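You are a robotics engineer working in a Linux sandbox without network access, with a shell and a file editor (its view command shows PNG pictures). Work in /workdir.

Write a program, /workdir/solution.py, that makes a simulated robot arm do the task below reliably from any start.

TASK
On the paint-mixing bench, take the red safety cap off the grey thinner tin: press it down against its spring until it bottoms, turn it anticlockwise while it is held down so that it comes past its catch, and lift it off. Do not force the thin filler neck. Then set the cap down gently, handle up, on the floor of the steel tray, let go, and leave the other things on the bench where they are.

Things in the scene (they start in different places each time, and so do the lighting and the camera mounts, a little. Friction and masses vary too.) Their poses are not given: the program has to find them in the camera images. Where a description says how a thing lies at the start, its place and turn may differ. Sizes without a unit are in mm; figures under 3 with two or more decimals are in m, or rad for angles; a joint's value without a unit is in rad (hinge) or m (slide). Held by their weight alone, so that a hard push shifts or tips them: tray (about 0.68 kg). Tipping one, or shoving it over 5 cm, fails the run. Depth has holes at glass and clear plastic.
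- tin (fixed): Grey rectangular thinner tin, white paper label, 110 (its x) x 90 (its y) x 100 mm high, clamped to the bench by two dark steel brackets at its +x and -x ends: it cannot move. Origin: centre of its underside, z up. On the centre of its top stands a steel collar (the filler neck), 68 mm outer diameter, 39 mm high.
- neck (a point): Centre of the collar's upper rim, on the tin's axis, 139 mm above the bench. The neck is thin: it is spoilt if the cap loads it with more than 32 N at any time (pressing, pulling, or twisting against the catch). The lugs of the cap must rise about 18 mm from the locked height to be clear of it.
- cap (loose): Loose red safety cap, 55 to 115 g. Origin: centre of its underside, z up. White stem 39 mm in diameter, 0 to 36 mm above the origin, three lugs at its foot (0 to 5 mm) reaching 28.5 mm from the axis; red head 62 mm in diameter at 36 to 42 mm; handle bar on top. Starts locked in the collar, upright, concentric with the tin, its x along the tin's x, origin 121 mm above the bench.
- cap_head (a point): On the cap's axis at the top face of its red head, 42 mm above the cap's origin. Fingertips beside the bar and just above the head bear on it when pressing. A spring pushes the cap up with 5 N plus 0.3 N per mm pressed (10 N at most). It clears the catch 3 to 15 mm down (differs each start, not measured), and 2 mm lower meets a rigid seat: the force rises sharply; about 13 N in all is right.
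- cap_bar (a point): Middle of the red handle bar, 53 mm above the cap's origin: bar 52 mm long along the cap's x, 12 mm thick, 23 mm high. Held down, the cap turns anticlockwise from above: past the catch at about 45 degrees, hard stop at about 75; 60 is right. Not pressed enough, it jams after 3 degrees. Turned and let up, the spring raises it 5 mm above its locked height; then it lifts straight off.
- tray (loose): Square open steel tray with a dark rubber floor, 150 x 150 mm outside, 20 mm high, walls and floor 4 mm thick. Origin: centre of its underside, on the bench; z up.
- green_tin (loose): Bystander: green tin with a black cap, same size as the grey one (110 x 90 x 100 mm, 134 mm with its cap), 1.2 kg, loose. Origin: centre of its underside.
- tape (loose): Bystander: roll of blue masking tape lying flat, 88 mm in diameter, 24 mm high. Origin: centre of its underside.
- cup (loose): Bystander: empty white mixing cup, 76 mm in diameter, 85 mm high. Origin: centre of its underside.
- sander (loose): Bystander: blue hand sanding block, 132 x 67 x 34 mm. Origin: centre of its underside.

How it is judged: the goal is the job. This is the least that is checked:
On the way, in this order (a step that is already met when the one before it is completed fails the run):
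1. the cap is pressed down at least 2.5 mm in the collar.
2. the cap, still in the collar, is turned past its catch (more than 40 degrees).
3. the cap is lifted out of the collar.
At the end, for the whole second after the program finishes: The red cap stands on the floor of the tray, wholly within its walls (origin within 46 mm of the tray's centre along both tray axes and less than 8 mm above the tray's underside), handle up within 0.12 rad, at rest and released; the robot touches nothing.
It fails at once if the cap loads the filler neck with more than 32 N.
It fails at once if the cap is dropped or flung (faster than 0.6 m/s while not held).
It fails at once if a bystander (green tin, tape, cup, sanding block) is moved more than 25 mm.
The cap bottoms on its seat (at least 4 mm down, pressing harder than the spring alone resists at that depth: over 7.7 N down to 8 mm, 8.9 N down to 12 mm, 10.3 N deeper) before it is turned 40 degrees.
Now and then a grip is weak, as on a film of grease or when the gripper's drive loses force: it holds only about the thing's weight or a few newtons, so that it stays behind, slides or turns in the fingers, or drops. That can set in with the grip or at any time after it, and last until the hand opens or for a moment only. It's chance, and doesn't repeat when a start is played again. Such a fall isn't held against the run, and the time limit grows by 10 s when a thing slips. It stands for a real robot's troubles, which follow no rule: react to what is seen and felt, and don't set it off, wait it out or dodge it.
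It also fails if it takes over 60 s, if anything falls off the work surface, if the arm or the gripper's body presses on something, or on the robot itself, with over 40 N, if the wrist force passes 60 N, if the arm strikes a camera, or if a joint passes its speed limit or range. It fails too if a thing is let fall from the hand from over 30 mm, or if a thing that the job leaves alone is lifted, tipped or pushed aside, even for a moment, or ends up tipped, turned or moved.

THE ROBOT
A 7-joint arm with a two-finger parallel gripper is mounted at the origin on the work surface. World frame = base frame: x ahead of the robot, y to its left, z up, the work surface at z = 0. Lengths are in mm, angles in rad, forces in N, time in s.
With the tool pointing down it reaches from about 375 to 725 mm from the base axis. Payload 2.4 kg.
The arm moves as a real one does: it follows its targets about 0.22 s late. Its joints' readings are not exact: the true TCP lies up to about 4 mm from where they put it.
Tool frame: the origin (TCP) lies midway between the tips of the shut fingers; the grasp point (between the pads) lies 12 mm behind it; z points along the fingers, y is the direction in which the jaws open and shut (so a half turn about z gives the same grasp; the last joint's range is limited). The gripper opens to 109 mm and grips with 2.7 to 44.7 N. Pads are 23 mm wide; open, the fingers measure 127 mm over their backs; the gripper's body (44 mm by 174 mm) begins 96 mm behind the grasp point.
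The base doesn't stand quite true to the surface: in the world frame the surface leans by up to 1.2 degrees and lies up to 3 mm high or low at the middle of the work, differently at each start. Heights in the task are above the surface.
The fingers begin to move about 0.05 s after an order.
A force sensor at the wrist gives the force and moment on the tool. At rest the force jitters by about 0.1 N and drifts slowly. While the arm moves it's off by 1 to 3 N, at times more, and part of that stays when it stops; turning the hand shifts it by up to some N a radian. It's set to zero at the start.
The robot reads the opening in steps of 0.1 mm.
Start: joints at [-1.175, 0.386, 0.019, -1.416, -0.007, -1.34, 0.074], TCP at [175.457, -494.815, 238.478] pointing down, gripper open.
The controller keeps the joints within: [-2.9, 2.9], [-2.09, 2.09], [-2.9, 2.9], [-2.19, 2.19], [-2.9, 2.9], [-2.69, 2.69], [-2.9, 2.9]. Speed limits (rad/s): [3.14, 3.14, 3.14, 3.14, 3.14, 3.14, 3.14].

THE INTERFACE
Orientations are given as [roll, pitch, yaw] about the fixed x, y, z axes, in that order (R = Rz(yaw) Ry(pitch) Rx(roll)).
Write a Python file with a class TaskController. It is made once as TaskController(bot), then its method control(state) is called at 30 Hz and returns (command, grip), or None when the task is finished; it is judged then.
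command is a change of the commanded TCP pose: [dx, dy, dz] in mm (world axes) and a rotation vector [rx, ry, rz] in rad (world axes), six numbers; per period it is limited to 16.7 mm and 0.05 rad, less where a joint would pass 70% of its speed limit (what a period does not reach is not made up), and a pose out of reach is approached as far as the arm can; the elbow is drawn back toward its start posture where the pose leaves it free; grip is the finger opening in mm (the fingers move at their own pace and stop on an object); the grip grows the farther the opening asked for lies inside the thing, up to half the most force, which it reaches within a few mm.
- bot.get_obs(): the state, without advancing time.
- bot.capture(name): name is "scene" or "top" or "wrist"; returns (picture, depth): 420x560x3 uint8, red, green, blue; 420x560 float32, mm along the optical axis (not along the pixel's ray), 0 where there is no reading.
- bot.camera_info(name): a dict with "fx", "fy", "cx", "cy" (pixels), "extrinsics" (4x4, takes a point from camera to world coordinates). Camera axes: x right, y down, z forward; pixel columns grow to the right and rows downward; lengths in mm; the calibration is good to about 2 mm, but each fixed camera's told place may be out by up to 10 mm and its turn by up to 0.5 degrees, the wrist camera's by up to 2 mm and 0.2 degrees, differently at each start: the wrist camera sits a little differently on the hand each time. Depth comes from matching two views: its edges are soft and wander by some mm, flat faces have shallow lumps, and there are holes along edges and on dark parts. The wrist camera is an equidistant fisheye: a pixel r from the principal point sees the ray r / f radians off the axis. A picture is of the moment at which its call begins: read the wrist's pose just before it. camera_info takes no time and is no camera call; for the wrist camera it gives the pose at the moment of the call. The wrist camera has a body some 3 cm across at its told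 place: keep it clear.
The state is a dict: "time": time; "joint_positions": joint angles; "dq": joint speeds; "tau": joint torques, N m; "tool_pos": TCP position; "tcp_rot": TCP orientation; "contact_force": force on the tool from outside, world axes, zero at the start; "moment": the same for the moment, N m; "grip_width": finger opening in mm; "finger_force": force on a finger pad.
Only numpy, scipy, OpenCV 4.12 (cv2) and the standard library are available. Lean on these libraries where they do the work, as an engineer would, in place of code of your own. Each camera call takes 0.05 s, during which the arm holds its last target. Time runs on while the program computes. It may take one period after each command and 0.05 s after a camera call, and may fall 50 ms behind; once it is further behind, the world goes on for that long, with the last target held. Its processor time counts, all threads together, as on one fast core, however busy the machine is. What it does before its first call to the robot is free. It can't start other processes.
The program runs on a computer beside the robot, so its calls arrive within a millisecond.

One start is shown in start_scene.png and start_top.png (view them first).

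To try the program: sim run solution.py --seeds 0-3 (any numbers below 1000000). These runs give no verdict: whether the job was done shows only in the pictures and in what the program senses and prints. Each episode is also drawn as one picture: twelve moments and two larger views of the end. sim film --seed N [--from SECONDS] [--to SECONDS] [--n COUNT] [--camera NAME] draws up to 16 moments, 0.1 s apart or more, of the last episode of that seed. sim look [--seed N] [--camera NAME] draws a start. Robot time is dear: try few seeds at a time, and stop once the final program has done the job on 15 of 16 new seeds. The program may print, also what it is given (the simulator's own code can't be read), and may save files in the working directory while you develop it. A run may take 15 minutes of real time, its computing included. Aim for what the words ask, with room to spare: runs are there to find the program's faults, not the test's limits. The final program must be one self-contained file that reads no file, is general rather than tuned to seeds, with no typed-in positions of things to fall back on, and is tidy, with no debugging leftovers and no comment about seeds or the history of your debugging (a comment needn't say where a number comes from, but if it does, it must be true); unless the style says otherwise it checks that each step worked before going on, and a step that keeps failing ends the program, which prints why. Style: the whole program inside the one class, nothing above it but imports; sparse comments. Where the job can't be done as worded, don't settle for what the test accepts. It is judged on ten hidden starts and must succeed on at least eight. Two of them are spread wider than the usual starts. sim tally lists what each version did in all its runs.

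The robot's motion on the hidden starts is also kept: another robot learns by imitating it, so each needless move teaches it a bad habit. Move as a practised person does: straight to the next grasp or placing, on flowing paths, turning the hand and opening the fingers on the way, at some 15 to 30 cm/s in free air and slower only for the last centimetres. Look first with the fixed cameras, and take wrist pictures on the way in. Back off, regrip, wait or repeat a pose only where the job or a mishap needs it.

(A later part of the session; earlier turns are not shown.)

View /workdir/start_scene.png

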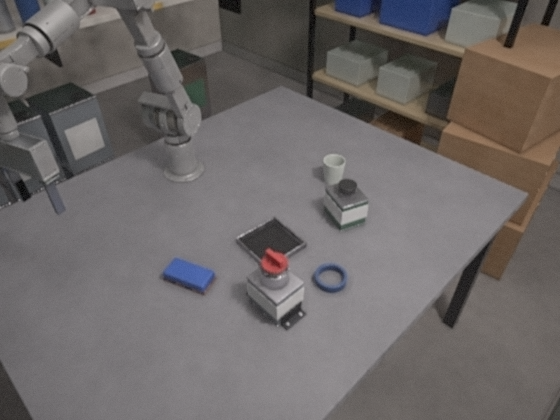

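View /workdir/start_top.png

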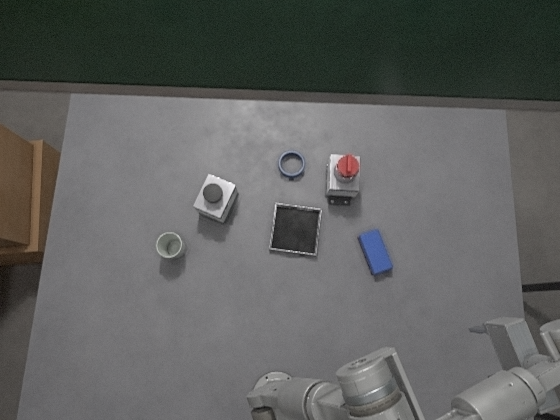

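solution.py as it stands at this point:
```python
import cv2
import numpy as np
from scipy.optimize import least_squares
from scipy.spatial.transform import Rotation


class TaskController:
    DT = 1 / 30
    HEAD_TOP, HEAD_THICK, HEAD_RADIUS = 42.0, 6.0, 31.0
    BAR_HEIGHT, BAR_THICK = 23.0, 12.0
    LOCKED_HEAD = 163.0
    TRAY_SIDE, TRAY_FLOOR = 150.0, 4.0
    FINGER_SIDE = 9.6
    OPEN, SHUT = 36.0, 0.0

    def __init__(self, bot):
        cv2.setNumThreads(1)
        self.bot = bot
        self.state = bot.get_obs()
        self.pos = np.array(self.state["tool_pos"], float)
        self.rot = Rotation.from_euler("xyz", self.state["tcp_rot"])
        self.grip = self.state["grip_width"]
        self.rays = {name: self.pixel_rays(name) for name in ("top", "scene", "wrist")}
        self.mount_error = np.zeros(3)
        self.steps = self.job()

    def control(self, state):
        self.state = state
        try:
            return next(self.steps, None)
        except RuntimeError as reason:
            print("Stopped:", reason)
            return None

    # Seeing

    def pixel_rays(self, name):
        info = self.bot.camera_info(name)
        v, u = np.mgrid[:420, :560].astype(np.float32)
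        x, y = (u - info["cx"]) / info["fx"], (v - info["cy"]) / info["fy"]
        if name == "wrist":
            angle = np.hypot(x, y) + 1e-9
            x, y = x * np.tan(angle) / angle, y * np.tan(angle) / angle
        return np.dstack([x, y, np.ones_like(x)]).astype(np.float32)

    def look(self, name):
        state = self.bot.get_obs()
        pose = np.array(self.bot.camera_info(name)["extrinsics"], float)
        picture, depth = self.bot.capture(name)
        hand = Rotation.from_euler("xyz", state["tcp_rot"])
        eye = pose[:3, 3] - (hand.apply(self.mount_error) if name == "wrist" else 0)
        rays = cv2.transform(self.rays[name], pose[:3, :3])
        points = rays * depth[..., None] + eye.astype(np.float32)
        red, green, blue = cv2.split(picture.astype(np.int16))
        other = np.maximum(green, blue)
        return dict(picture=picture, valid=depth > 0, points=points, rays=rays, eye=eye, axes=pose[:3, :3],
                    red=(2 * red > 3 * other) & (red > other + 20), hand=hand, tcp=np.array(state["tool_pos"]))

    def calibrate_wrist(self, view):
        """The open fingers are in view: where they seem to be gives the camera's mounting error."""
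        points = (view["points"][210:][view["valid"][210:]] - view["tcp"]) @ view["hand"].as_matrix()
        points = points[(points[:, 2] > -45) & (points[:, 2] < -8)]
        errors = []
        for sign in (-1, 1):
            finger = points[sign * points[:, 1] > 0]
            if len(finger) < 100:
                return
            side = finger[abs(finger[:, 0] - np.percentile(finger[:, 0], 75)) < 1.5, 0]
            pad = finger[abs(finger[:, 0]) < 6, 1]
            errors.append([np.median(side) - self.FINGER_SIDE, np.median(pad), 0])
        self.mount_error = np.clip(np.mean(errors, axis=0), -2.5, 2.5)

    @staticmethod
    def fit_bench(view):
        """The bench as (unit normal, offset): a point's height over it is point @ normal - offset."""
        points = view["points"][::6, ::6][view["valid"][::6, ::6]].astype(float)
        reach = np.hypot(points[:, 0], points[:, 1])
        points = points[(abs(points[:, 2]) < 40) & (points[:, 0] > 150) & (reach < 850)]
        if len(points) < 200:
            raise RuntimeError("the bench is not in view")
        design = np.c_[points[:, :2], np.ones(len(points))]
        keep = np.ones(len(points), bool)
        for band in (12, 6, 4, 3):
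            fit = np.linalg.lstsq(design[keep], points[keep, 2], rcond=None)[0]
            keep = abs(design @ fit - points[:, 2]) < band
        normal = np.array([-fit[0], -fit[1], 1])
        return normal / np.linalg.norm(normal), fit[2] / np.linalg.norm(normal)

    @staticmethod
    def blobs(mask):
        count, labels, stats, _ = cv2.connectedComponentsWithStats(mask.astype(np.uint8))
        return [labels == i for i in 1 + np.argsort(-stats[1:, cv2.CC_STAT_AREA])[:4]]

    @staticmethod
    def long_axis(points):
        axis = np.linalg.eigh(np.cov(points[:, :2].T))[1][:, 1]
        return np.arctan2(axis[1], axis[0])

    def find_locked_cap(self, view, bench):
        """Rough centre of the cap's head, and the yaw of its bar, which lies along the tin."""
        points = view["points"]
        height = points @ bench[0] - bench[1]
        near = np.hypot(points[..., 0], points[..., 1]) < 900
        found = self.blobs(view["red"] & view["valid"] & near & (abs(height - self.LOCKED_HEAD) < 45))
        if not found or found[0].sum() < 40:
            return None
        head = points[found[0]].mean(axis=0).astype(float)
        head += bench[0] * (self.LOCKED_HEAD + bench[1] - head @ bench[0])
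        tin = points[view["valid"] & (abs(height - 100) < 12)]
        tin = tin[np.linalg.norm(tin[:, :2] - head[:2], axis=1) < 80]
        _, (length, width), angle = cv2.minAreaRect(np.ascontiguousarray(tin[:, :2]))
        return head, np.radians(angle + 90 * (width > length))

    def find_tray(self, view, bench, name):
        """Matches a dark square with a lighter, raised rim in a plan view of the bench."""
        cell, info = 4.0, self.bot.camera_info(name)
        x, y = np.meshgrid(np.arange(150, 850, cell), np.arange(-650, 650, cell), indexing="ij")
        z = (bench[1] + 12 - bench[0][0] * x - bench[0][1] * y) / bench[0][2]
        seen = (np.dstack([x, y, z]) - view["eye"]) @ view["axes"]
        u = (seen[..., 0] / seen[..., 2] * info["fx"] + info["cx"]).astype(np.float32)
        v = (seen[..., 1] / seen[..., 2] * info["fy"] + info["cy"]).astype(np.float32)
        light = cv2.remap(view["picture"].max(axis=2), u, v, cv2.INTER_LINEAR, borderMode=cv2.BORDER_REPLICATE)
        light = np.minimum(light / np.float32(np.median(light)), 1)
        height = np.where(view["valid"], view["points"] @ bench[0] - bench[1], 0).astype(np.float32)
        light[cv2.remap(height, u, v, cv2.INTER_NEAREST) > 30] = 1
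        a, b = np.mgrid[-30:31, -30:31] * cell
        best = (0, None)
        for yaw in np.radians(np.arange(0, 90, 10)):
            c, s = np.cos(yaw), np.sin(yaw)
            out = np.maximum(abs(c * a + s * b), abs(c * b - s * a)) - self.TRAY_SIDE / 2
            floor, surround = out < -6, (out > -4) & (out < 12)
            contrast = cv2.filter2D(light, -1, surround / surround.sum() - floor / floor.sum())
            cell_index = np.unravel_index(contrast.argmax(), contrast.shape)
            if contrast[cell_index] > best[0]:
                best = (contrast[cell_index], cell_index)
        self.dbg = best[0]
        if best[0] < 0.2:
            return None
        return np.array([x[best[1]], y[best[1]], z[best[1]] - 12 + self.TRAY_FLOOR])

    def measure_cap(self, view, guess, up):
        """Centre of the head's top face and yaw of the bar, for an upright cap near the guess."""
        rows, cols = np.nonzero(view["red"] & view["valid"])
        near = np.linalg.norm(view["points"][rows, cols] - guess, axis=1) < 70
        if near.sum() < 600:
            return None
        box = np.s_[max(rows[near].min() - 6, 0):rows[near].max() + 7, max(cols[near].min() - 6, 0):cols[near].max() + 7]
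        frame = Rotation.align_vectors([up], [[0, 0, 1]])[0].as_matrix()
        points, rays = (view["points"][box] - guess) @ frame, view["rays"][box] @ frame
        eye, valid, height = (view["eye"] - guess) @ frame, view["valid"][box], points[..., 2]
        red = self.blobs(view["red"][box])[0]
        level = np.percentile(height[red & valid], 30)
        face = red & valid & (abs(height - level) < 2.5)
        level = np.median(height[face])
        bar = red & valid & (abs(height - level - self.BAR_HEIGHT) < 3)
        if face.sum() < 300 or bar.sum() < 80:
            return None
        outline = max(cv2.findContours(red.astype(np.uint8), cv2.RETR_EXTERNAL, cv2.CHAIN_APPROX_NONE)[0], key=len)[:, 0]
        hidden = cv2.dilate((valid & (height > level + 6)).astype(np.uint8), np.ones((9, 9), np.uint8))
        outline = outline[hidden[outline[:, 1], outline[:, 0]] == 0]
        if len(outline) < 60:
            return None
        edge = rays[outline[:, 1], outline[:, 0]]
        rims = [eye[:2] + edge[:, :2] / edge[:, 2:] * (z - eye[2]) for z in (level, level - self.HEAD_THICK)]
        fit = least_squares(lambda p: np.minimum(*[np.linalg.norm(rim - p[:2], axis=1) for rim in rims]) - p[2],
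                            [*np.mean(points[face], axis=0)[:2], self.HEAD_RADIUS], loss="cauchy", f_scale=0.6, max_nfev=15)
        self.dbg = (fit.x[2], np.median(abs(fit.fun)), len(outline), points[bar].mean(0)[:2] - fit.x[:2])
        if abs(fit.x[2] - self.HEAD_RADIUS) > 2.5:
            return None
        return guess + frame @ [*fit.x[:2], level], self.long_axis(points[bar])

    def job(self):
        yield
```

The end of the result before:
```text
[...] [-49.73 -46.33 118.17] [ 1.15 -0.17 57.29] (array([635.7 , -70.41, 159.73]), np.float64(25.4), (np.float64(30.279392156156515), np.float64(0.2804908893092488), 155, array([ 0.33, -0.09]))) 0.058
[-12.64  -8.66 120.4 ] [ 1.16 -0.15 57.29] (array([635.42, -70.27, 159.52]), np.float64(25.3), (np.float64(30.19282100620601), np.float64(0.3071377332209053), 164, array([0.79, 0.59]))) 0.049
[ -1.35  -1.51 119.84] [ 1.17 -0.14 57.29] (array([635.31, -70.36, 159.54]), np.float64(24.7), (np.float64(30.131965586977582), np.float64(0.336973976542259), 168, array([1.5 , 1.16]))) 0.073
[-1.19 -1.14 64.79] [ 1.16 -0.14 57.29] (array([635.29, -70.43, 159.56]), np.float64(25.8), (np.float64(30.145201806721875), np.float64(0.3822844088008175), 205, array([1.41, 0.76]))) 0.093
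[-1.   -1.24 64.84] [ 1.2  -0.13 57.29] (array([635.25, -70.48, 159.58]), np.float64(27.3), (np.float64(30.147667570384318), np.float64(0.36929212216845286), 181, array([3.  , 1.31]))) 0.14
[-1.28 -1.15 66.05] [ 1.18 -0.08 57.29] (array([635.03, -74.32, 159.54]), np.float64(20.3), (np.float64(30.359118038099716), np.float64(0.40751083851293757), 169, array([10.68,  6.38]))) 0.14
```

```bash
cd /workdir; python3 - <<'E'
s=open('solution.py').read()
s=s[:s.index('    def job(self):')]
s+='''    # Moving

    @property
    def tcp(self):
        return np.array(self.state["tool_pos"], float)

    @property
    def hand(self):
        return Rotation.from_euler("xyz", self.state["tcp_rot"])

    def command(self, pos, rot):
        move, turn = pos - self.pos, (rot * self.rot.inv()).as_rotvec()
        move = move / max(1, np.linalg.norm(move) / 16)
        turn = turn / max(1, np.linalg.norm(turn) / 0.048)
        self.pos, self.rot = self.pos + move, Rotation.from_rotvec(turn) * self.rot
        return np.r_[move, turn], float(self.grip)

    def hand_pose(self, yaw):
        """Pointing down at the bench, the pads parallel to a bar at this yaw."""
        return Rotation.align_vectors([self.up], [[0, 0, 1]])[0] * Rotation.from_euler("xyz", [np.pi, 0, yaw])

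    @staticmethod
    def nearest_yaw(yaw, to):
        return to + (yaw - to + np.pi / 2) % np.pi - np.pi / 2

    def job(self):
        view = self.look("top")
        bench = self.fit_bench(view)
        self.up = bench[0]
        head, yaw = self.find_locked_cap(view, bench)
        tray = self.find_tray(view, bench, "top")
        self.calibrate_wrist(self.look("wrist"))
        yaw = self.nearest_yaw(yaw, 0)
        self.grip = self.OPEN
        def move(p, R, T):
            p0=self.pos;R0=self.rot;rv=(R*R0.inv()).as_rotvec();n=int(T*30)
            for i in range(1,n+1):
                u=i/n;s=u*u*(3-2*u)
                yield self.command(p0+(p-p0)*s,Rotation.from_rotvec(rv*s)*R0)
        yield from move(head+[0,0,100], self.hand_pose(yaw), 3.2)
        for h in (60,1.5):
            yield from move(self.pos,self.rot,.3)
            view=self.look('wrist'); self.up=self.fit_bench(view)[0]
            head,y=self.measure_cap(view,head,self.up); yaw=self.nearest_yaw(y,yaw); print(head,np.degrees(yaw),self.mount_error)
            yield from move(head+self.up*h,self.hand_pose(yaw),1)
        yield from move(self.pos,self.rot,.5)
        self.look('wrist')
        f0=self.state['contact_force'].copy()
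        self.grip=0
        yield from move(self.pos,self.rot,1)
        self.look('wrist')
        for i in range(300):
            f=self.state['contact_force']-f0
            if f[2]>13: break
            yield self.command(self.pos-self.up*4*self.DT,self.rot)
        yield from move(self.pos,self.rot,1)
        for i in range(100):
            f=self.state['contact_force']-f0
            v=np.clip((f-self.up*13)*.6,-6,6)
            yield self.command(self.pos+v*self.DT,Rotation.from_rotvec(self.up*(np.radians(60)/75*(i<75)))*self.rot)
        self.look('wrist')
        for i in range(100):
            f=self.state['contact_force']-f0
            v=np.clip(f*.6,-6,6); v[2]=15 if f[2]>-8 else 0
            yield self.command(self.pos+v*self.DT,self.rot)
        self.look('wrist')
        yield from move(np.r_[tray[:2],self.pos[2]],self.rot,1.5)
        yield from move(tray+[0,0,55],self.rot,1.5)
        yield from move(self.pos,self.rot,.3)
        self.look('wrist')
        f0=self.state['contact_force'].copy()
        for i in range(100):
            if (self.state['contact_force']-f0)[2]>4: break
            yield self.command(self.pos-self.up*10*self.DT,self.rot)
        yield from move(self.pos,self.rot,.5)
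        self.grip=36
        yield from move(self.pos,self.rot,.5)
        yield from move(self.pos+[0,0,60],self.rot,1)
        self.look('wrist')
'''
open('solution.py','w').write(s)
E
cat > devtail.py <<'E'


import pickle, os, time, traceback
_Base = TaskController
class TaskController(_Base):
    def __init__(self, bot):
        self.log=[]; self.pics=[]; self.o0=bot.get_obs()
        outer=self
        class Spy:
            get_obs=staticmethod(bot.get_obs); camera_info=staticmethod(bot.camera_info)
            def capture(s,n):
                o=bot.get_obs(); ci=bot.camera_info(n); im,dp=bot.capture(n)
                outer.pics.append((n,o,ci,im,dp)); return im,dp
        super().__init__(Spy())
    def where(self):
        g=self.steps; names=[]
        while g is not None and getattr(g,'gi_frame',None) is not None:
            names.append(g.gi_code.co_name); g=g.gi_yieldfrom
        return '/'.join(names[1:])
    def dump(self):
        name='r%d'%(int(time.time()*1000)%10**8)
        pickle.dump((self.log,self.pics,self.mount_error),open(f'/workdir/data/{name}.pkl','wb')); print('log',name,'t=%.2f'%self.state['time'])
    def control(self, s):
        try: r=super().control(s)
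        except Exception: traceback.print_exc(); print(traceback.format_exc()); r=None
        self.log.append((s,self.pos.copy(),self.rot.as_matrix(),self.grip,self.where()))
        if r is None or s['time']>57: self.dump(); return None
        return r
E
cat > show.py <<'E'
import pickle,numpy as np,sys
from scipy.spatial.transform import Rotation as Rot
log,pics,me=pickle.load(open(f'data/{sys.argv[1]}.pkl','rb'))
t0,t1,st=float(sys.argv[2]),float(sys.argv[3]),int(sys.argv[4])
f=lambda a,n=1,w=6:' '.join(f'{x:{w}.{n}f}' for x in a)
for s,p,R,g,w in log[::st]:
    if t0<=s['time']<=t1:
        print('%5.2f'%s['time'],f(s['tool_pos']),'|',f(p-s['tool_pos'],1,5),'|',f([np.degrees(s['tcp_rot'][2]),np.degrees(np.arctan2(R[1,0],R[0,0]))]),'| F',f(s['contact_force'],1,5),'| M',f(s['moment'],2,5),'| %.1f %.0f'%(s['grip_width'],s['finger_force']),w)
E
cat solution.py devtail.py > dev.py; sim run dev.py --seeds 0-1
```

```text
seed 0: ran (28.4 s)
  peaks (forces smoothed over 0.04 s; joint_speed as a share of its limit): {'wrist_N': 20.33, 'joint_speed': 0.24}
  printed:
    [623.24906321 246.6656808  169.1236821 ] -27.771839570290677 [-0.4535226   0.14345925  0.        ]
    [622.88906464 246.59004097 168.75753283] -27.545704316816046 [-0.4535226   0.14345925  0.        ]
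    log r17112829 t=27.05
seed 1: ran (28.03 s, 0.1 s of it while the program computed)
  peaks (forces smoothed over 0.04 s; joint_speed as a share of its limit): {'wrist_N': 20.18, 'joint_speed': 0.2}
  printed:
    [637.48653065 -72.65798209 159.59337354] 25.891572335197743 [-0.80764297 -1.80983464  0.        ]
    [637.40067763 -72.85712247 159.62706065] 25.112088200189127 [-0.80764297 -1.80983464  0.        ]
    log r17123408 t=26.68
seed 0 drawn, picture: /workdir/pics/film_10_0.png
seed 1 drawn, picture: /workdir/pics/film_10_1.png
2 run
```

```bash
cd /workdir; python3 show.py r17112829 5.5 19 3; echo; python3 show.py r17112829 21 26 3
```

```bash
cd /workdir; python3 show.py r17123408 5.5 19 3; echo; python3 show.py r17123408 21 26 3
```

View /workdir/pics/film_10_0.png

```text
 5.50  620.7  243.0  218.3 |   2.5   3.2 -21.5 |  -27.9  -27.6 | F  -1.2  -0.5   0.1 | M -0.00  0.01  0.00 | 36.0 0 move
 5.60  620.7  243.2  210.1 |   2.4   3.2 -21.9 |  -27.9  -27.6 | F  -0.9   0.3   0.5 | M  0.01  0.02  0.01 | 36.0 0 move
 5.70  620.7  243.3  201.5 |   2.3   3.1 -20.9 |  -27.8  -27.6 | F  -0.5  -0.4   0.3 | M -0.00  0.02  0.00 | 36.0 0 move
 5.80  620.6  243.5  193.1 |   2.3   3.1 -18.5 |  -27.8  -27.6 | F  -0.2  -0.1   0.1 | M -0.00  0.02  0.01 | 36.0 0 move
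 5.90  620.6  243.6  185.4 |   2.3   3.0 -14.4 |  -27.8  -27.5 | F  -0.7  -1.2   0.6 | M -0.01  0.03  0.01 | 36.0 0 move
 6.00  620.5  243.6  179.2 |   2.4   2.9  -8.9 |  -27.7  -27.5 | F   0.1   0.7   0.2 | M  0.00  0.01  0.00 | 36.0 0 move
 6.10  620.4  243.7  175.1 |   2.5   2.9  -4.8 |  -27.7  -27.5 | F  -0.4   0.6  -0.2 | M  0.00  0.03  0.01 | 36.0 0 move
 6.20  620.5  243.7  173.0 |   2.4   2.9  -2.8 |  -27.7  -27.5 | F  -0.5  -0.0   0.0 | M  0.00  0.01  0.01 | 36.0 0 move
 6.30  620.5  243.7  172.2 |   2.4   2.9  -1.9 |  -27.7  -27.5 | F  -0.7  -0.2  -0.2 | M  0.01  0.01  0.01 | 36.0 0 move
 6.40  620.5  243.7  171.8 |   2.4   2.9  -1.5 |  -27.7  -27.5 | F  -0.5   0.0  -0.2 | M -0.00  0.01  0.00 | 36.0 0 move
 6.50  620.3  243.6  171.5 |   2.6   2.9  -1.2 |  -27.7  -27.5 | F  -0.8   0.1  -0.0 | M -0.01  0.02  0.01 | 36.0 0 move
 6.65  620.0  243.5  171.1 |   2.9   3.0  -0.8 |  -27.7  -27.5 | F  -0.5   0.1  -0.1 | M -0.01  0.02 -0.01 | 32.8 0 move
 6.75  619.8  243.4  170.9 |   3.1   3.1  -0.6 |  -27.7  -27.5 | F  -0.5   0.3   0.1 | M  0.01  0.02  0.01 | 20.0 0 move
 6.85  621.0  245.4  170.8 |   1.9   1.1  -0.6 |  -27.4  -27.5 | F   0.5   1.6  -0.4 | M  0.35 -0.19  0.03 | 11.8 22 move
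 6.95  621.0  245.4  170.8 |   1.9   1.2  -0.6 |  -27.5  -27.5 | F   0.9   2.3  -1.6 | M  0.47 -0.37  0.03 | 11.8 22 move
 7.05  620.9  245.3  170.8 |   2.0   1.2  -0.6 |  -27.5  -27.5 | F   1.6   2.6  -2.7 | M  0.57 -0.53  0.05 | 11.8 22 move
 7.15  620.9  245.3  170.9 |   2.0   1.2  -0.6 |  -27.6  -27.5 | F   2.1   3.4  -3.6 | M  0.70 -0.68  0.07 | 11.8 22 move
 7.25  620.9  245.3  170.9 |   2.0   1.3  -0.6 |  -27.6  -27.5 | F   2.8   3.9  -4.8 | M  0.82 -0.82  0.08 | 11.8 22 move
 7.35  620.8  245.3  170.8 |   2.0   1.3  -0.6 |  -27.6  -27.5 | F   3.0   4.1  -4.6 | M  0.84 -0.83  0.09 | 11.8 22 move
 7.45  620.9  245.3  170.8 |   2.0   1.3  -0.6 |  -27.6  -27.5 | F   3.0   3.9  -4.6 | M  0.84 -0.83  0.06 | 11.8 22 move
 7.55  620.9  245.3  170.9 |   2.0   1.3  -0.7 |  -27.6  -27.5 | F   2.9   4.0  -4.6 | M  0.84 -0.83  0.07 | 11.8 22 
 7.70  620.8  245.3  170.8 |   2.0   1.3  -1.1 |  -27.6  -27.5 | F   3.0   3.9  -4.6 | M  0.85 -0.85  0.08 | 11.8 22 
 7.80  620.9  245.3  170.8 |   2.0   1.3  -1.5 |  -27.6  -27.5 | F   3.2   4.2  -4.2 | M  0.86 -0.86  0.07 | 11.8 22 
 7.90  620.8  245.3  170.8 |   2.1   1.3  -1.9 |  -27.6  -27.5 | F   3.1   4.2  -3.4 | M  0.89 -0.89  0.08 | 11.8 22 
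 8.00  620.8  245.2  170.8 |   2.1   1.4  -2.3 |  -27.6  -27.5 | F   2.8   4.1  -2.3 | M  0.87 -0.82  0.07 | 11.8 22 
 8.10  620.8  245.2  170.8 |   2.1   1.4  -2.7 |  -27.6  -27.5 | F   2.6   4.1  -1.2 | M  0.88 -0.75  0.07 | 11.8 22 
 8.20  620.8  245.2  170.8 |   2.1   1.4  -3.0 |  -27.6  -27.5 | F   2.1   4.1  -0.0 | M  0.91 -0.66  0.08 | 11.8 22 
 8.30  620.8  245.1  170.7 |   2.1   1.5  -3.4 |  -27.6  -27.5 | F   1.7   4.2   1.7 | M  0.97 -0.54  0.09 | 11.8 22 
 8.40  620.8  245.1  170.7 |   2.1   1.5  -3.8 |  -27.6  -27.5 | F   0.8   4.2   3.7 | M  1.03 -0.37  0.09 | 11.8 22 
 8.50  620.9  245.0  170.5 |   2.0   1.6  -4.0 |  -27.7  -27.5 | F   0.5   4.4   4.8 | M  1.07 -0.24  0.09 | 11.8 22 
 8.60  621.1  244.9  170.0 |   1.8   1.8  -3.9 |  -27.7  -27.5 | F   0.5   4.1   4.9 | M  1.08 -0.24  0.10 | 11.8 22 
 8.70  621.1  244.8  169.4 |   1.7   1.8  -3.7 |  -27.7  -27.5 | F   0.4   4.3   5.3 | M  1.13 -0.26  0.10 | 11.8 22 
 8.80  621.1  244.9  169.0 |   1.7   1.8  -3.7 |  -27.7  -27.5 | F   0.6   4.5   5.3 | M  1.13 -0.26  0.10 | 11.8 22 
 8.90  621.1  244.9  168.6 |   1.7   1.8  -3.7 |  -27.7  -27.5 | F   0.3   4.4   5.4 | M  1.14 -0.24  0.11 | 11.8 22 
 9.00  621.2  244.9  168.3 |   1.7   1.8  -3.7 |  -27.7  -27.5 | F   0.2   4.2   5.9 | M  1.12 -0.25  0.10 | 11.8 22 
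 9.10  621.2  244.9  167.9 |   1.7   1.8  -3.8 |  -27.7  -27.5 | F  -0.0   4.3   5.7 | M  1.11 -0.23  0.10 | 11.8 22 
 9.20  621.1  244.9  167.5 |   1.7   1.8  -3.8 |  -27.7  -27.5 | F   0.2   4.1   5.9 | M  1.10 -0.23  0.10 | 11.8 22 
 9.30  621.2  244.9  167.2 |   1.7   1.8  -3.9 |  -27.7  -27.5 | F   0.2   4.2   6.1 | M  1.10 -0.22  0.09 | 11.8 22 
 9.40  621.1  244.9  166.8 |   1.7   1.8  -3.9 |  -27.7  -27.5 | F   0.2   4.3   6.3 | M  1.12 -0.22  0.11 | 11.8 22 
 9.50  621.1  244.9  166.4 |   1.7   1.8  -3.9 |  -27.7  -27.5 | F   0.1   4.3   6.1 | M  1.12 -0.21  0.10 | 11.8 22 
 9.60  621.2  244.9  166.1 |   1.7   1.8  -4.0 |  -27.7  -27.5 | F   0.4   4.1   6.6 | M  1.12 -0.20  0.10 | 11.8 22 
 9.70  621.2  244.9  165.7 |   1.7   1.8  -4.0 |  -27.7  -27.5 | F   0.1   4.1   6.4 | M  1.10 -0.19  0.10 | 11.8 22 
 9.80  621.2  244.9  165.4 |   1.7   1.8  -4.1 |  -27.7  -27.5 | F   0.1   4.1   6.5 | M  1.10 -0.18  0.10 | 11.8 22 
 9.90  621.2  244.9  165.0 |   1.7   1.8  -4.1 |  -27.7  -27.5 | F  -0.1   4.2   6.7 | M  1.08 -0.17  0.10 | 11.8 22 
10.00  621.1  244.9  164.6 |   1.7   1.8  -4.1 |  -27.7  -27.5 | F   0.0   4.1   6.8 | M  1.09 -0.16  0.10 | 11.8 22 
10.10  621.2  244.9  164.3 |   1.7   1.8  -4.2 |  -27.7  -27.5 | F   0.1   4.2   7.2 | M  1.09 -0.16  0.09 | 11.8 22 
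10.20  621.2  244.9  163.9 |   1.7   1.8  -4.2 |  -27.7  -27.5 | F   0.0   4.3   7.0 | M  1.07 -0.15  0.10 | 11.8 22 
10.30  621.2  244.9  163.5 |   1.7   1.8  -4.2 |  -27.7  -27.5 | F   0.2   4.0   7.4 | M  1.09 -0.15  0.10 | 11.8 22 
10.40  621.2  244.9  163.2 |   1.7   1.8  -4.2 |  -27.7  -27.5 | F  -0.1   4.4   7.3 | M  1.10 -0.15  0.11 | 11.8 22 
10.50  621.2  244.9  162.8 |   1.7   1.8  -4.3 |  -27.7  -27.5 | F   0.1   4.4   7.5 | M  1.10 -0.13  0.09 | 11.8 22 
10.60  621.2  244.9  162.4 |   1.7   1.8  -4.3 |  -27.7  -27.5 | F   0.2   4.3   7.7 | M  1.09 -0.12  0.10 | 11.8 22 
10.70  621.2  244.9  162.1 |   1.7   1.8  -4.4 |  -27.7  -27.5 | F   0.3   4.3   7.8 | M  1.10 -0.12  0.11 | 11.8 22 
10.80  621.2  244.9  161.7 |   1.7   1.8  -4.4 |  -27.7  -27.5 | F  -0.3   4.2   7.8 | M  1.10 -0.11  0.11 | 11.8 22 
10.90  621.2  244.9  161.3 |   1.7   1.8  -4.4 |  -27.7  -27.5 | F  -0.0   4.4   8.0 | M  1.09 -0.10  0.10 | 11.8 22 
11.00  621.2  244.9  161.0 |   1.7   1.8  -4.4 |  -27.7  -27.5 | F   0.0   4.4   7.6 | M  1.10 -0.10  0.08 | 11.8 22 
11.10  621.2  244.9  160.6 |   1.6   1.8  -4.5 |  -27.7  -27.5 | F  -0.2   4.0   7.6 | M  1.07 -0.10  0.12 | 11.8 22 
11.20  621.3  244.9  160.3 |   1.6   1.9  -4.5 |  -27.7  -27.5 | F  -0.4   4.4   7.6 | M  1.08 -0.09  0.09 | 11.8 22 
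11.30  621.3  244.9  159.9 |   1.5   1.9  -4.6 |  -27.7  -27.5 | F  -0.5   4.0   8.0 | M  1.07 -0.10  0.10 | 11.8 22 
11.40  621.3  244.9  159.6 |   1.5   1.9  -4.6 |  -27.7  -27.5 | F  -0.4   4.1   8.0 | M  1.07 -0.10  0.11 | 11.8 22 
11.50  621.3  244.9  159.2 |   1.5   1.9  -4.6 |  -27.7  -27.5 | F  -0.4   4.3   7.7 | M  1.06 -0.08  0.11 | 11.8 22 
11.60  621.3  244.9  158.8 |   1.5   1.9  -4.7 |  -27.7  -27.5 | F  -0.4   4.3   8.3 | M  1.07 -0.07  0.11 | 11.8 22 
11.70  621.3  244.9  158.5 |   1.5   1.9  -4.8 |  -27.7  -27.5 | F  -0.3   4.1   8.5 | M  1.08 -0.08  0.11 | 11.8 22 
11.80  621.4  244.9  158.2 |   1.5   1.9  -4.9 |  -27.7  -27.5 | F  -0.1   4.3   9.7 | M  1.05 -0.01  0.10 | 11.8 22 
11.90  621.4  244.9  158.2 |   1.5   1.9  -5.3 |  -27.7  -27.5 | F  -0.4   4.2  10.8 | M  1.04  0.07  0.10 | 11.8 22 
12.00  621.4  244.9  158.2 |   1.4   1.9  -5.7 |  -27.7  -27.5 | F  -0.7   4.2  12.2 | M  1.04  0.16  0.09 | 11.8 22 
12.10  621.4  245.0  158.2 |   1.4   1.9  -5.8 |  -27.7  -27.5 | F  -1.1   4.1  13.5 | M  1.01  0.27  0.10 | 11.8 22 move
12.20  621.4  244.9  158.1 |   1.4   1.9  -5.7 |  -27.7  -27.5 | F  -1.3   4.2  14.8 | M  0.99  0.36  0.10 | 11.8 22 move
12.30  621.5  245.0  158.1 |   1.4   1.8  -5.7 |  -27.7  -27.5 | F  -1.6   4.3  15.1 | M  0.98  0.38  0.09 | 11.8 22 move
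12.40  621.5  245.0  158.1 |   1.4   1.9  -5.7 |  -27.7  -27.5 | F  -1.7   4.2  15.4 | M  0.97  0.41  0.10 | 11.8 22 move
12.50  621.5  245.0  158.1 |   1.4   1.9  -5.7 |  -27.7  -27.5 | F  -1.5   4.2  15.3 | M  0.96  0.41  0.10 | 11.8 22 move
12.60  621.5  245.0  158.1 |   1.4   1.9  -5.8 |  -27.7  -27.5 | F  -1.4   4.2  15.2 | M  0.97  0.40  0.11 | 11.8 22 move
12.70  621.5  245.0  158.1 |   1.4   1.8  -5.7 |  -27.7  -27.5 | F  -1.4   4.3  15.0 | M  0.97  0.38  0.09 | 11.8 22 move
12.80  621.5  245.0  158.2 |   1.4   1.9  -5.8 |  -27.7  -27.5 | F  -1.4   4.3  15.0 | M  0.97  0.37  0.09 | 11.8 22 move
12.90  621.5  245.0  158.1 |   1.4   1.9  -5.8 |  -27.7  -27.5 | F  -1.3   4.4  14.9 | M  0.98  0.37  0.10 | 11.8 22 move
13.00  621.4  245.0  158.1 |   1.4   1.8  -5.7 |  -27.7  -27.5 | F  -1.3   4.2  14.7 | M  0.98  0.35  0.08 | 11.8 22 move
13.10  621.4  245.0  158.2 |   1.4   2.0  -5.7 |  -27.7  -25.9 | F  -1.2   4.3  14.6 | M  0.97  0.35  0.10 | 11.8 22 
13.20  621.4  245.0  158.1 |   1.3   2.3  -5.6 |  -27.5  -23.5 | F  -1.4   4.2  15.0 | M  0.98  0.36  0.02 | 11.8 22 
13.30  621.5  244.9  158.1 |   1.2   2.6  -5.3 |  -26.6  -21.1 | F  -1.1   3.0  16.6 | M  0.77  0.40 -0.04 | 11.8 22 
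13.40  621.6  244.6  158.0 |   1.0   3.1  -4.9 |  -24.7  -18.7 | F  -1.8   2.9  20.2 | M  0.71  0.47 -0.04 | 11.8 22 
13.50  621.7  244.2  158.0 |   0.8   3.6  -4.4 |  -22.6  -16.3 | F  -2.0   2.8  19.9 | M  0.66  0.41 -0.07 | 11.8 22 
13.60  621.7  244.3  158.0 |   0.8   3.7  -4.1 |  -20.4  -13.9 | F  -1.6   2.3  18.7 | M  0.64  0.39 -0.06 | 11.8 22 
13.70  621.8  244.5  158.1 |   0.7   3.7  -3.8 |  -18.0  -11.5 | F  -1.6   2.0  18.2 | M  0.60  0.37 -0.07 | 11.8 22 
13.80  621.8  244.6  158.1 |   0.6   3.7  -3.5 |  -15.6   -9.1 | F  -1.9   1.3  18.3 | M  0.58  0.36 -0.04 | 11.8 22 
13.90  621.9  244.7  158.1 |   0.4   3.7  -3.2 |  -13.2   -6.7 | F  -1.8   1.8  16.9 | M  0.59  0.27 -0.03 | 11.8 22 
14.00  622.0  244.7  158.1 |   0.3   3.9  -3.0 |  -10.8   -4.3 | F  -0.9   2.4  16.5 | M  0.58  0.16 -0.04 | 11.8 22 
14.10  622.0  244.6  158.1 |   0.2   4.1  -2.9 |   -8.4   -1.9 | F  -0.8   2.1  16.0 | M  0.56  0.08 -0.03 | 11.8 22 
14.20  622.0  244.5  158.1 |   0.2   4.3  -2.8 |   -6.0    0.5 | F  -0.5   1.8  14.6 | M  0.54  0.03 -0.03 | 11.8 22 
14.30  622.0  244.4  158.1 |   0.2   4.4  -2.7 |   -3.6    2.9 | F  -0.4   1.7  14.3 | M  0.50  0.01 -0.03 | 11.8 22 
14.40  622.1  244.3  158.1 |   0.2   4.7  -2.7 |   -1.2    5.3 | F   0.1   0.3  13.9 | M  0.47 -0.01 -0.03 | 11.8 22 
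14.50  622.1  244.1  158.1 |   0.3   4.9  -2.6 |    1.1    7.7 | F  -0.2   1.5  14.3 | M  0.46  0.00 -0.01 | 11.8 22 
14.60  622.1  243.9  158.1 |   0.2   5.1  -2.5 |    3.5   10.1 | F  -0.3   1.0  13.6 | M  0.42 -0.01 -0.03 | 11.8 22 
14.70  622.2  244.0  158.1 |   0.2   5.2  -2.5 |    5.9   12.5 | F  -0.2   0.9  13.0 | M  0.41 -0.03 -0.02 | 11.8 22 
14.80  622.2  244.0  158.1 |   0.2   5.2  -2.5 |    8.3   14.9 | F  -0.2   0.6  13.8 | M  0.41 -0.05 -0.02 | 11.8 22 
14.90  622.2  244.0  158.2 |   0.2   5.2  -2.5 |   10.7   17.3 | F  -0.7   0.3  13.0 | M  0.42 -0.03 -0.02 | 11.8 22 
15.00  622.2  244.1  158.1 |   0.3   5.2  -2.5 |   13.1   19.7 | F  -0.8   0.4  13.0 | M  0.42 -0.01 -0.03 | 11.8 22 
15.10  622.1  244.2  158.1 |   0.3   5.1  -2.4 |   15.5   22.1 | F  -0.7   1.4  13.9 | M  0.42  0.01 -0.03 | 11.8 22 
15.20  622.1  244.3  158.1 |   0.4   5.1  -2.4 |   17.9   24.5 | F  -0.2   0.3  13.4 | M  0.42  0.01 -0.02 | 11.8 22 
15.30  622.0  244.3  158.1 |   0.4   5.1  -2.4 |   20.3   26.9 | F  -0.6   0.4  13.0 | M  0.40 -0.01 -0.03 | 11.8 22 
15.40  622.0  244.3  158.2 |   0.4   5.2  -2.4 |   22.7   29.3 | F  -0.4   0.3  13.5 | M  0.39 -0.00 -0.02 | 11.8 22 
15.50  622.1  244.2  158.2 |   0.4   5.2  -2.4 |   25.1   31.7 | F  -0.3   0.1  13.7 | M  0.38  0.00 -0.02 | 11.8 22 
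15.60  622.1  244.2  158.1 |   0.4   5.3  -2.4 |   27.5   32.5 | F   0.3  -0.1  13.3 | M  0.36 -0.01 -0.02 | 11.8 22 
15.70  622.1  244.1  158.2 |   0.4   5.3  -2.4 |   29.6   32.5 | F  -0.0   0.6  13.4 | M  0.38 -0.02 -0.03 | 11.8 22 
15.80  622.1  244.1  158.2 |   0.5   5.4  -2.4 |   30.8   32.5 | F  -0.2   0.8  13.0 | M  0.39 -0.02 -0.04 | 11.8 22 
15.90  622.1  244.0  158.1 |   0.5   5.6  -2.3 |   31.3   32.5 | F   0.1   1.4  13.5 | M  0.57 -0.12 -0.03 | 11.8 22 
16.00  622.1  243.9  158.2 |   0.7   5.8  -2.3 |   31.6   32.5 | F   0.4   1.6  12.8 | M  0.61 -0.23 -0.03 | 11.8 22 
16.10  621.8  243.6  158.2 |   1.0   6.2  -2.5 |   31.7   32.5 | F  -0.2   0.5  11.0 | M  0.46 -0.12  0.00 | 11.8 22 
16.20  621.7  243.6  158.3 |   1.2   6.2  -2.7 |   31.7   32.5 | F   0.5   1.2   8.4 | M  0.52 -0.33 -0.02 | 11.8 22 
16.30  621.6  243.6  158.3 |   1.4   6.3  -3.1 |   31.8   32.5 | F   0.7   1.2   8.0 | M  0.51 -0.38  0.01 | 11.8 22 
16.40  621.6  243.6  158.3 |   1.4   6.4  -2.7 |   31.8   32.5 | F   0.2   1.1   8.7 | M  0.49 -0.31  0.02 | 11.8 22 
16.55  621.6  243.6  158.3 |   1.4   6.4  -1.2 |   31.8   32.5 | F   0.0   1.2   9.1 | M  0.46 -0.22  0.01 | 11.8 22 
16.65  621.6  243.7  158.3 |   1.4   6.4   0.2 |   31.8   32.5 | F  -0.1   1.0   7.4 | M  0.41 -0.22  0.01 | 11.8 22 
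16.75  621.6  243.7  159.0 |   1.5   6.5   1.1 |   31.8   32.5 | F  -0.0   1.1   7.1 | M  0.42 -0.26  0.02 | 11.8 22 
16.85  621.7  243.7  160.1 |   1.5   6.6   1.4 |   31.8   32.5 | F   0.4   0.7   6.9 | M  0.41 -0.27  0.01 | 11.8 22 
16.95  621.7  243.7  161.3 |   1.6   6.6   1.7 |   31.8   32.5 | F   0.5   0.1   6.1 | M  0.38 -0.28  0.02 | 11.8 22 
17.05  621.6  243.6  162.5 |   1.8   6.6   2.0 |   31.8   32.5 | F   0.5   0.4   6.3 | M  0.38 -0.25  0.01 | 11.8 22 
17.15  621.5  243.6  163.8 |   1.9   6.7   2.2 |   31.8   32.5 | F  -0.1   0.8   5.9 | M  0.38 -0.24  0.01 | 11.8 22 
17.25  621.4  243.6  165.1 |   2.0   6.7   2.5 |   31.8   32.5 | F  -0.2   0.4   5.2 | M  0.37 -0.23  0.01 | 11.8 22 
17.35  621.3  243.6  166.3 |   2.2   6.7   2.7 |   31.8   32.5 | F   0.0   0.3   4.4 | M  0.35 -0.21  0.01 | 11.8 22 
17.45  621.3  243.7  167.6 |   2.2   6.7   2.9 |   31.9   32.5 | F  -0.4  -0.7   4.1 | M  0.16 -0.20  0.01 | 11.8 22 
17.55  621.3  243.7  169.0 |   2.2   6.5   3.0 |   31.9   32.5 | F  -0.3  -1.0   3.4 | M -0.11 -0.18  0.01 | 11.8 22 
17.65  621.4  243.7  170.3 |   2.2   6.5   3.2 |   31.9   32.5 | F  -0.7  -1.0   3.1 | M -0.10 -0.07 -0.00 | 11.8 22 
17.75  621.5  243.5  171.5 |   2.0   6.6   3.5 |   31.9   32.5 | F  -1.4  -0.7   3.2 | M -0.02  0.04  0.03 | 11.8 22 
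17.85  621.4  243.7  172.9 |   2.1   6.4   3.7 |   32.0   32.5 | F  -0.6  -1.0   2.7 | M -0.20 -0.06  0.01 | 11.8 22 
17.95  620.9  244.9  174.1 |   2.6   5.1   3.9 |   32.1   32.5 | F  -0.7  -0.8   3.3 | M -0.18 -0.07 -0.00 | 11.8 22 
18.05  620.6  245.8  175.3 |   2.9   4.1   4.2 |   32.2   32.5 | F  -0.5  -1.6   2.5 | M -0.23 -0.10 -0.01 | 11.8 22 
18.15  621.2  247.1  176.0 |   2.4   2.8   5.0 |   32.4   32.5 | F   0.2  -0.2  -2.0 | M -0.06 -0.30  0.01 | 11.8 22 
18.25  621.1  247.0  177.8 |   2.5   2.8   4.8 |   32.2   32.5 | F  -0.5  -1.9  -1.8 | M -0.21 -0.28  0.02 | 11.8 22 
18.35  621.1  247.0  180.0 |   2.5   2.7   4.0 |   32.2   32.5 | F   0.4  -1.6  -1.2 | M -0.22 -0.28 -0.00 | 11.8 22 
18.45  621.1  247.0  182.2 |   2.6   2.6   3.3 |   32.3   32.5 | F  -0.2  -1.4  -1.1 | M -0.20 -0.27  0.01 | 11.8 22 
18.55  621.1  247.0  184.2 |   2.6   2.5   2.9 |   32.3   32.5 | F  -0.2  -1.1  -0.9 | M -0.17 -0.25 -0.00 | 11.8 22 
18.65  621.1  246.9  185.9 |   2.7   2.5   2.7 |   32.3   32.5 | F  -0.3  -0.8  -1.8 | M -0.16 -0.20  0.01 | 11.8 22 
18.75  621.1  246.9  187.5 |   2.7   2.4   2.5 |   32.3   32.5 | F  -0.3  -1.3  -1.3 | M -0.16 -0.19  0.01 | 11.8 22 
18.85  620.9  247.0  189.1 |   2.9   2.3   2.5 |   32.3   32.5 | F  -0.8  -0.6  -1.3 | M -0.07 -0.01  0.02 | 11.8 22 
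18.95  619.4  247.3  190.5 |   4.4   1.9   2.5 |   32.4   32.5 | F  -1.1  -0.7  -1.3 | M -0.07  0.07  0.01 | 11.8 22 

21.00  506.9   83.9  208.4 | -31.6 -41.9  -3.4 |   32.5   32.5 | F  -2.2  -1.3  -1.2 | M -0.04  0.04  0.01 | 11.8 22 move
21.10  492.6   64.1  208.4 | -26.5 -34.9  -3.4 |   32.5   32.5 | F   0.1  -0.6  -0.8 | M -0.03  0.04 -0.01 | 11.8 22 move
21.20  480.1   46.6  208.3 | -20.0 -25.7  -3.3 |   32.4   32.5 | F  -0.8  -1.5   0.1 | M -0.04  0.06  0.01 | 11.8 22 move
21.30  470.1   31.7  208.2 | -12.1 -13.7  -3.1 |   32.2   32.5 | F  -1.8   0.4  -1.4 | M -0.05  0.08  0.01 | 11.8 22 move
21.40  462.8   21.2  207.7 |  -4.8  -3.2  -4.4 |   32.0   32.5 | F  -1.2  -0.5  -1.4 | M -0.12  0.07  0.01 | 11.8 22 move
21.50  458.9   18.4  206.7 |  -0.9  -0.4  -8.4 |   32.2   32.5 | F  -1.1  -0.7  -1.3 | M -0.05  0.04  0.01 | 11.8 22 move
21.60  457.1   17.2  204.5 |   0.9   0.8 -13.8 |   32.3   32.5 | F  -0.7  -0.5  -0.9 | M -0.05  0.03  0.00 | 11.8 22 move
21.70  456.3   17.3  201.2 |   1.7   0.7 -20.3 |   32.5   32.5 | F  -1.5  -1.0  -0.5 | M -0.04  0.04  0.01 | 11.8 22 move
21.80  456.1   17.2  194.9 |   1.9   0.8 -25.6 |   32.5   32.5 | F  -0.9  -0.2  -0.5 | M -0.02  0.04  0.01 | 11.8 22 move
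21.90  455.9   16.4  185.6 |   2.1   1.6 -29.1 |   32.4   32.5 | F  -1.3  -0.6  -0.2 | M -0.02  0.04  0.01 | 11.8 22 move
22.00  455.9   15.9  174.6 |   2.1   2.1 -31.6 |   32.4   32.5 | F  -1.3  -0.2  -0.1 | M -0.04  0.03  0.02 | 11.8 22 move
22.10  455.9   15.6  162.4 |   2.1   2.4 -33.2 |   32.3   32.5 | F  -0.9  -1.5   0.1 | M -0.04  0.04  0.00 | 11.8 22 move
22.20  455.9   15.4  149.4 |   2.1   2.6 -33.8 |   32.3   32.5 | F  -1.3  -0.3  -1.8 | M -0.01  0.04  0.01 | 11.8 22 move
22.30  455.9   15.2  136.0 |   2.1   2.8 -33.2 |   32.3   32.5 | F  -0.5   0.1  -1.1 | M -0.04  0.02  0.01 | 11.8 22 move
22.40  455.9   15.1  122.7 |   2.1   2.9 -31.4 |   32.3   32.5 | F  -1.5  -0.0  -1.1 | M -0.03  0.05  0.00 | 11.8 22 move
22.50  455.9   15.0  109.9 |   2.1   3.0 -28.5 |   32.3   32.5 | F  -1.4  -0.8  -0.5 | M -0.03  0.02  0.00 | 11.8 22 move
22.60  455.8   15.0   98.2 |   2.2   3.0 -24.4 |   32.3   32.5 | F  -2.4  -0.4  -0.4 | M -0.03  0.04  0.02 | 11.8 22 move
22.70  455.7   15.0   87.9 |   2.3   3.0 -19.0 |   32.3   32.5 | F  -0.9  -0.3  -0.6 | M -0.02  0.03  0.00 | 11.8 22 move
22.80  455.6   14.9   79.6 |   2.4   3.1 -12.5 |   32.3   32.5 | F  -1.2  -0.2  -1.6 | M -0.01  0.03  0.02 | 11.8 22 move
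22.90  455.6   14.8   73.8 |   2.4   3.2  -6.7 |   32.2   32.5 | F  -1.0  -0.1  -1.0 | M -0.03  0.03  0.00 | 11.8 22 move
23.00  455.6   14.7   70.8 |   2.4   3.3  -3.7 |   32.2   32.5 | F  -1.5  -1.0  -0.9 | M -0.04  0.03  0.03 | 11.8 22 move
23.10  455.7   14.7   69.4 |   2.3   3.3  -2.3 |   32.2   32.5 | F  -1.2  -0.7  -0.8 | M -0.04  0.04  0.02 | 11.8 22 move
23.25  455.7   14.9   68.7 |   2.3   3.1  -2.6 |   32.3   32.5 | F  -1.2  -0.6  -0.9 | M -0.02  0.04  0.01 | 11.8 22 
23.35  455.7   15.0   68.3 |   2.3   3.0  -3.2 |   32.3   32.5 | F  -1.0  -0.5  -1.0 | M -0.03  0.04  0.01 | 11.8 22 
23.45  455.6   15.1   67.5 |   2.4   2.9  -3.4 |   32.3   32.5 | F  -1.3  -0.6  -0.8 | M -0.02  0.04  0.01 | 11.8 22 
23.55  455.6   15.2   66.7 |   2.4   2.9  -3.6 |   32.3   32.5 | F  -0.7  -0.5  -0.9 | M -0.02  0.02  0.02 | 11.8 22 
23.65  455.6   15.2   65.7 |   2.4   2.9  -3.6 |   32.3   32.5 | F  -1.3  -1.1  -1.1 | M -0.05  0.04  0.01 | 11.8 22 
23.75  455.6   15.2   64.7 |   2.4   2.9  -3.6 |   32.3   32.5 | F  -1.3  -0.6  -0.9 | M -0.03  0.04  0.01 | 11.8 22 
23.85  455.6   15.2   63.7 |   2.4   2.9  -3.6 |   32.3   32.5 | F  -0.7  -0.5  -1.0 | M -0.03  0.03  0.01 | 11.8 22 
23.95  455.6   15.2   62.7 |   2.4   2.9  -3.6 |   32.3   32.5 | F  -0.6  -0.7  -1.2 | M -0.02  0.04  0.02 | 11.8 22 
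24.05  455.6   15.2   61.7 |   2.4   2.9  -3.6 |   32.3   32.5 | F  -1.0  -0.4  -1.5 | M -0.03  0.02  0.01 | 11.8 22 
24.15  455.5   15.2   60.7 |   2.4   2.9  -3.6 |   32.3   32.5 | F  -0.9  -0.5  -0.9 | M -0.03  0.02  0.02 | 11.8 22 
24.25  455.5   15.3   59.7 |   2.4   2.9  -3.6 |   32.3   32.5 | F  -0.4  -0.6  -0.8 | M -0.04  0.02  0.02 | 11.8 22 
24.35  455.5   15.3   58.7 |   2.4   2.9  -3.6 |   32.3   32.5 | F  -0.8  -1.0  -0.6 | M -0.04  0.02  0.01 | 11.8 22 
24.45  455.5   15.3   57.7 |   2.4   2.9  -3.6 |   32.3   32.5 | F  -1.4  -1.1  -0.7 | M -0.03  0.05  0.02 | 11.8 22 
24.55  455.5   15.3   56.7 |   2.4   2.9  -3.6 |   32.3   32.5 | F  -1.0  -0.5  -0.8 | M -0.02  0.04  0.00 | 11.8 22 
24.65  455.5   15.3   55.7 |   2.4   2.9  -3.6 |   32.3   32.5 | F  -1.5  -0.4  -0.7 | M -0.03  0.05  0.01 | 11.8 22 
24.75  455.5   15.3   54.7 |   2.4   2.9  -3.6 |   32.3   32.5 | F  -1.7  -0.6  -1.1 | M -0.02  0.05  0.01 | 11.8 22 
24.85  455.5   15.4   53.7 |   2.4   2.9  -3.6 |   32.3   32.5 | F  -1.0  -0.7  -1.1 | M -0.03  0.03  0.01 | 11.8 22 
24.95  455.5   15.4   52.7 |   2.4   2.9  -3.6 |   32.3   32.5 | F  -1.1  -0.6  -1.1 | M -0.01  0.04  0.00 | 11.8 22 
25.05  455.6   15.4   51.9 |   2.3   2.9  -3.5 |   32.3   32.5 | F  -0.8  -0.6   3.8 | M  0.07  0.16  0.02 | 11.8 22 move
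25.15  455.6   15.4   51.8 |   2.3   2.9  -3.4 |   32.3   32.5 | F  -3.1  -0.1  10.4 | M  0.14  0.57  0.02 | 11.8 22 move
25.25  455.6   15.4   51.8 |   2.3   2.9  -3.4 |   32.3   32.5 | F  -4.0  -0.0  13.2 | M  0.18  0.79  0.03 | 11.8 22 move
25.35  455.7   15.4   51.8 |   2.3   2.9  -3.4 |   32.3   32.5 | F  -4.7   0.1  14.4 | M  0.19  0.91  0.02 | 11.8 22 move
25.45  455.7   15.4   51.8 |   2.3   2.9  -3.4 |   32.3   32.5 | F  -4.7   0.2  14.9 | M  0.20  0.94  0.03 | 11.8 22 move
25.55  455.6   15.4   51.8 |   2.3   2.9  -3.4 |   32.3   32.5 | F  -4.8   0.1  15.2 | M  0.19  0.95  0.04 | 11.8 22 move
25.65  457.9   15.4   50.7 |   0.1   2.8  -2.3 |   32.3   32.5 | F   1.2  -0.4  -1.3 | M -0.01 -0.18 -0.01 | 15.1 0 move
25.75  455.5   15.3   49.8 |   2.4   2.9  -1.4 |   32.3   32.5 | F  -2.1  -0.5   0.7 | M -0.03  0.10  0.00 | 27.8 0 move
25.85  455.4   15.3   49.6 |   2.5   2.9  -1.1 |   32.3   32.5 | F  -1.0  -0.7   0.2 | M -0.02  0.03  0.01 | 35.0 0 move
25.95  455.4   15.4   49.5 |   2.6   2.9  -1.1 |   32.3   32.5 | F  -1.0  -0.6   0.2 | M -0.03  0.05  0.01 | 35.9 0 move
```

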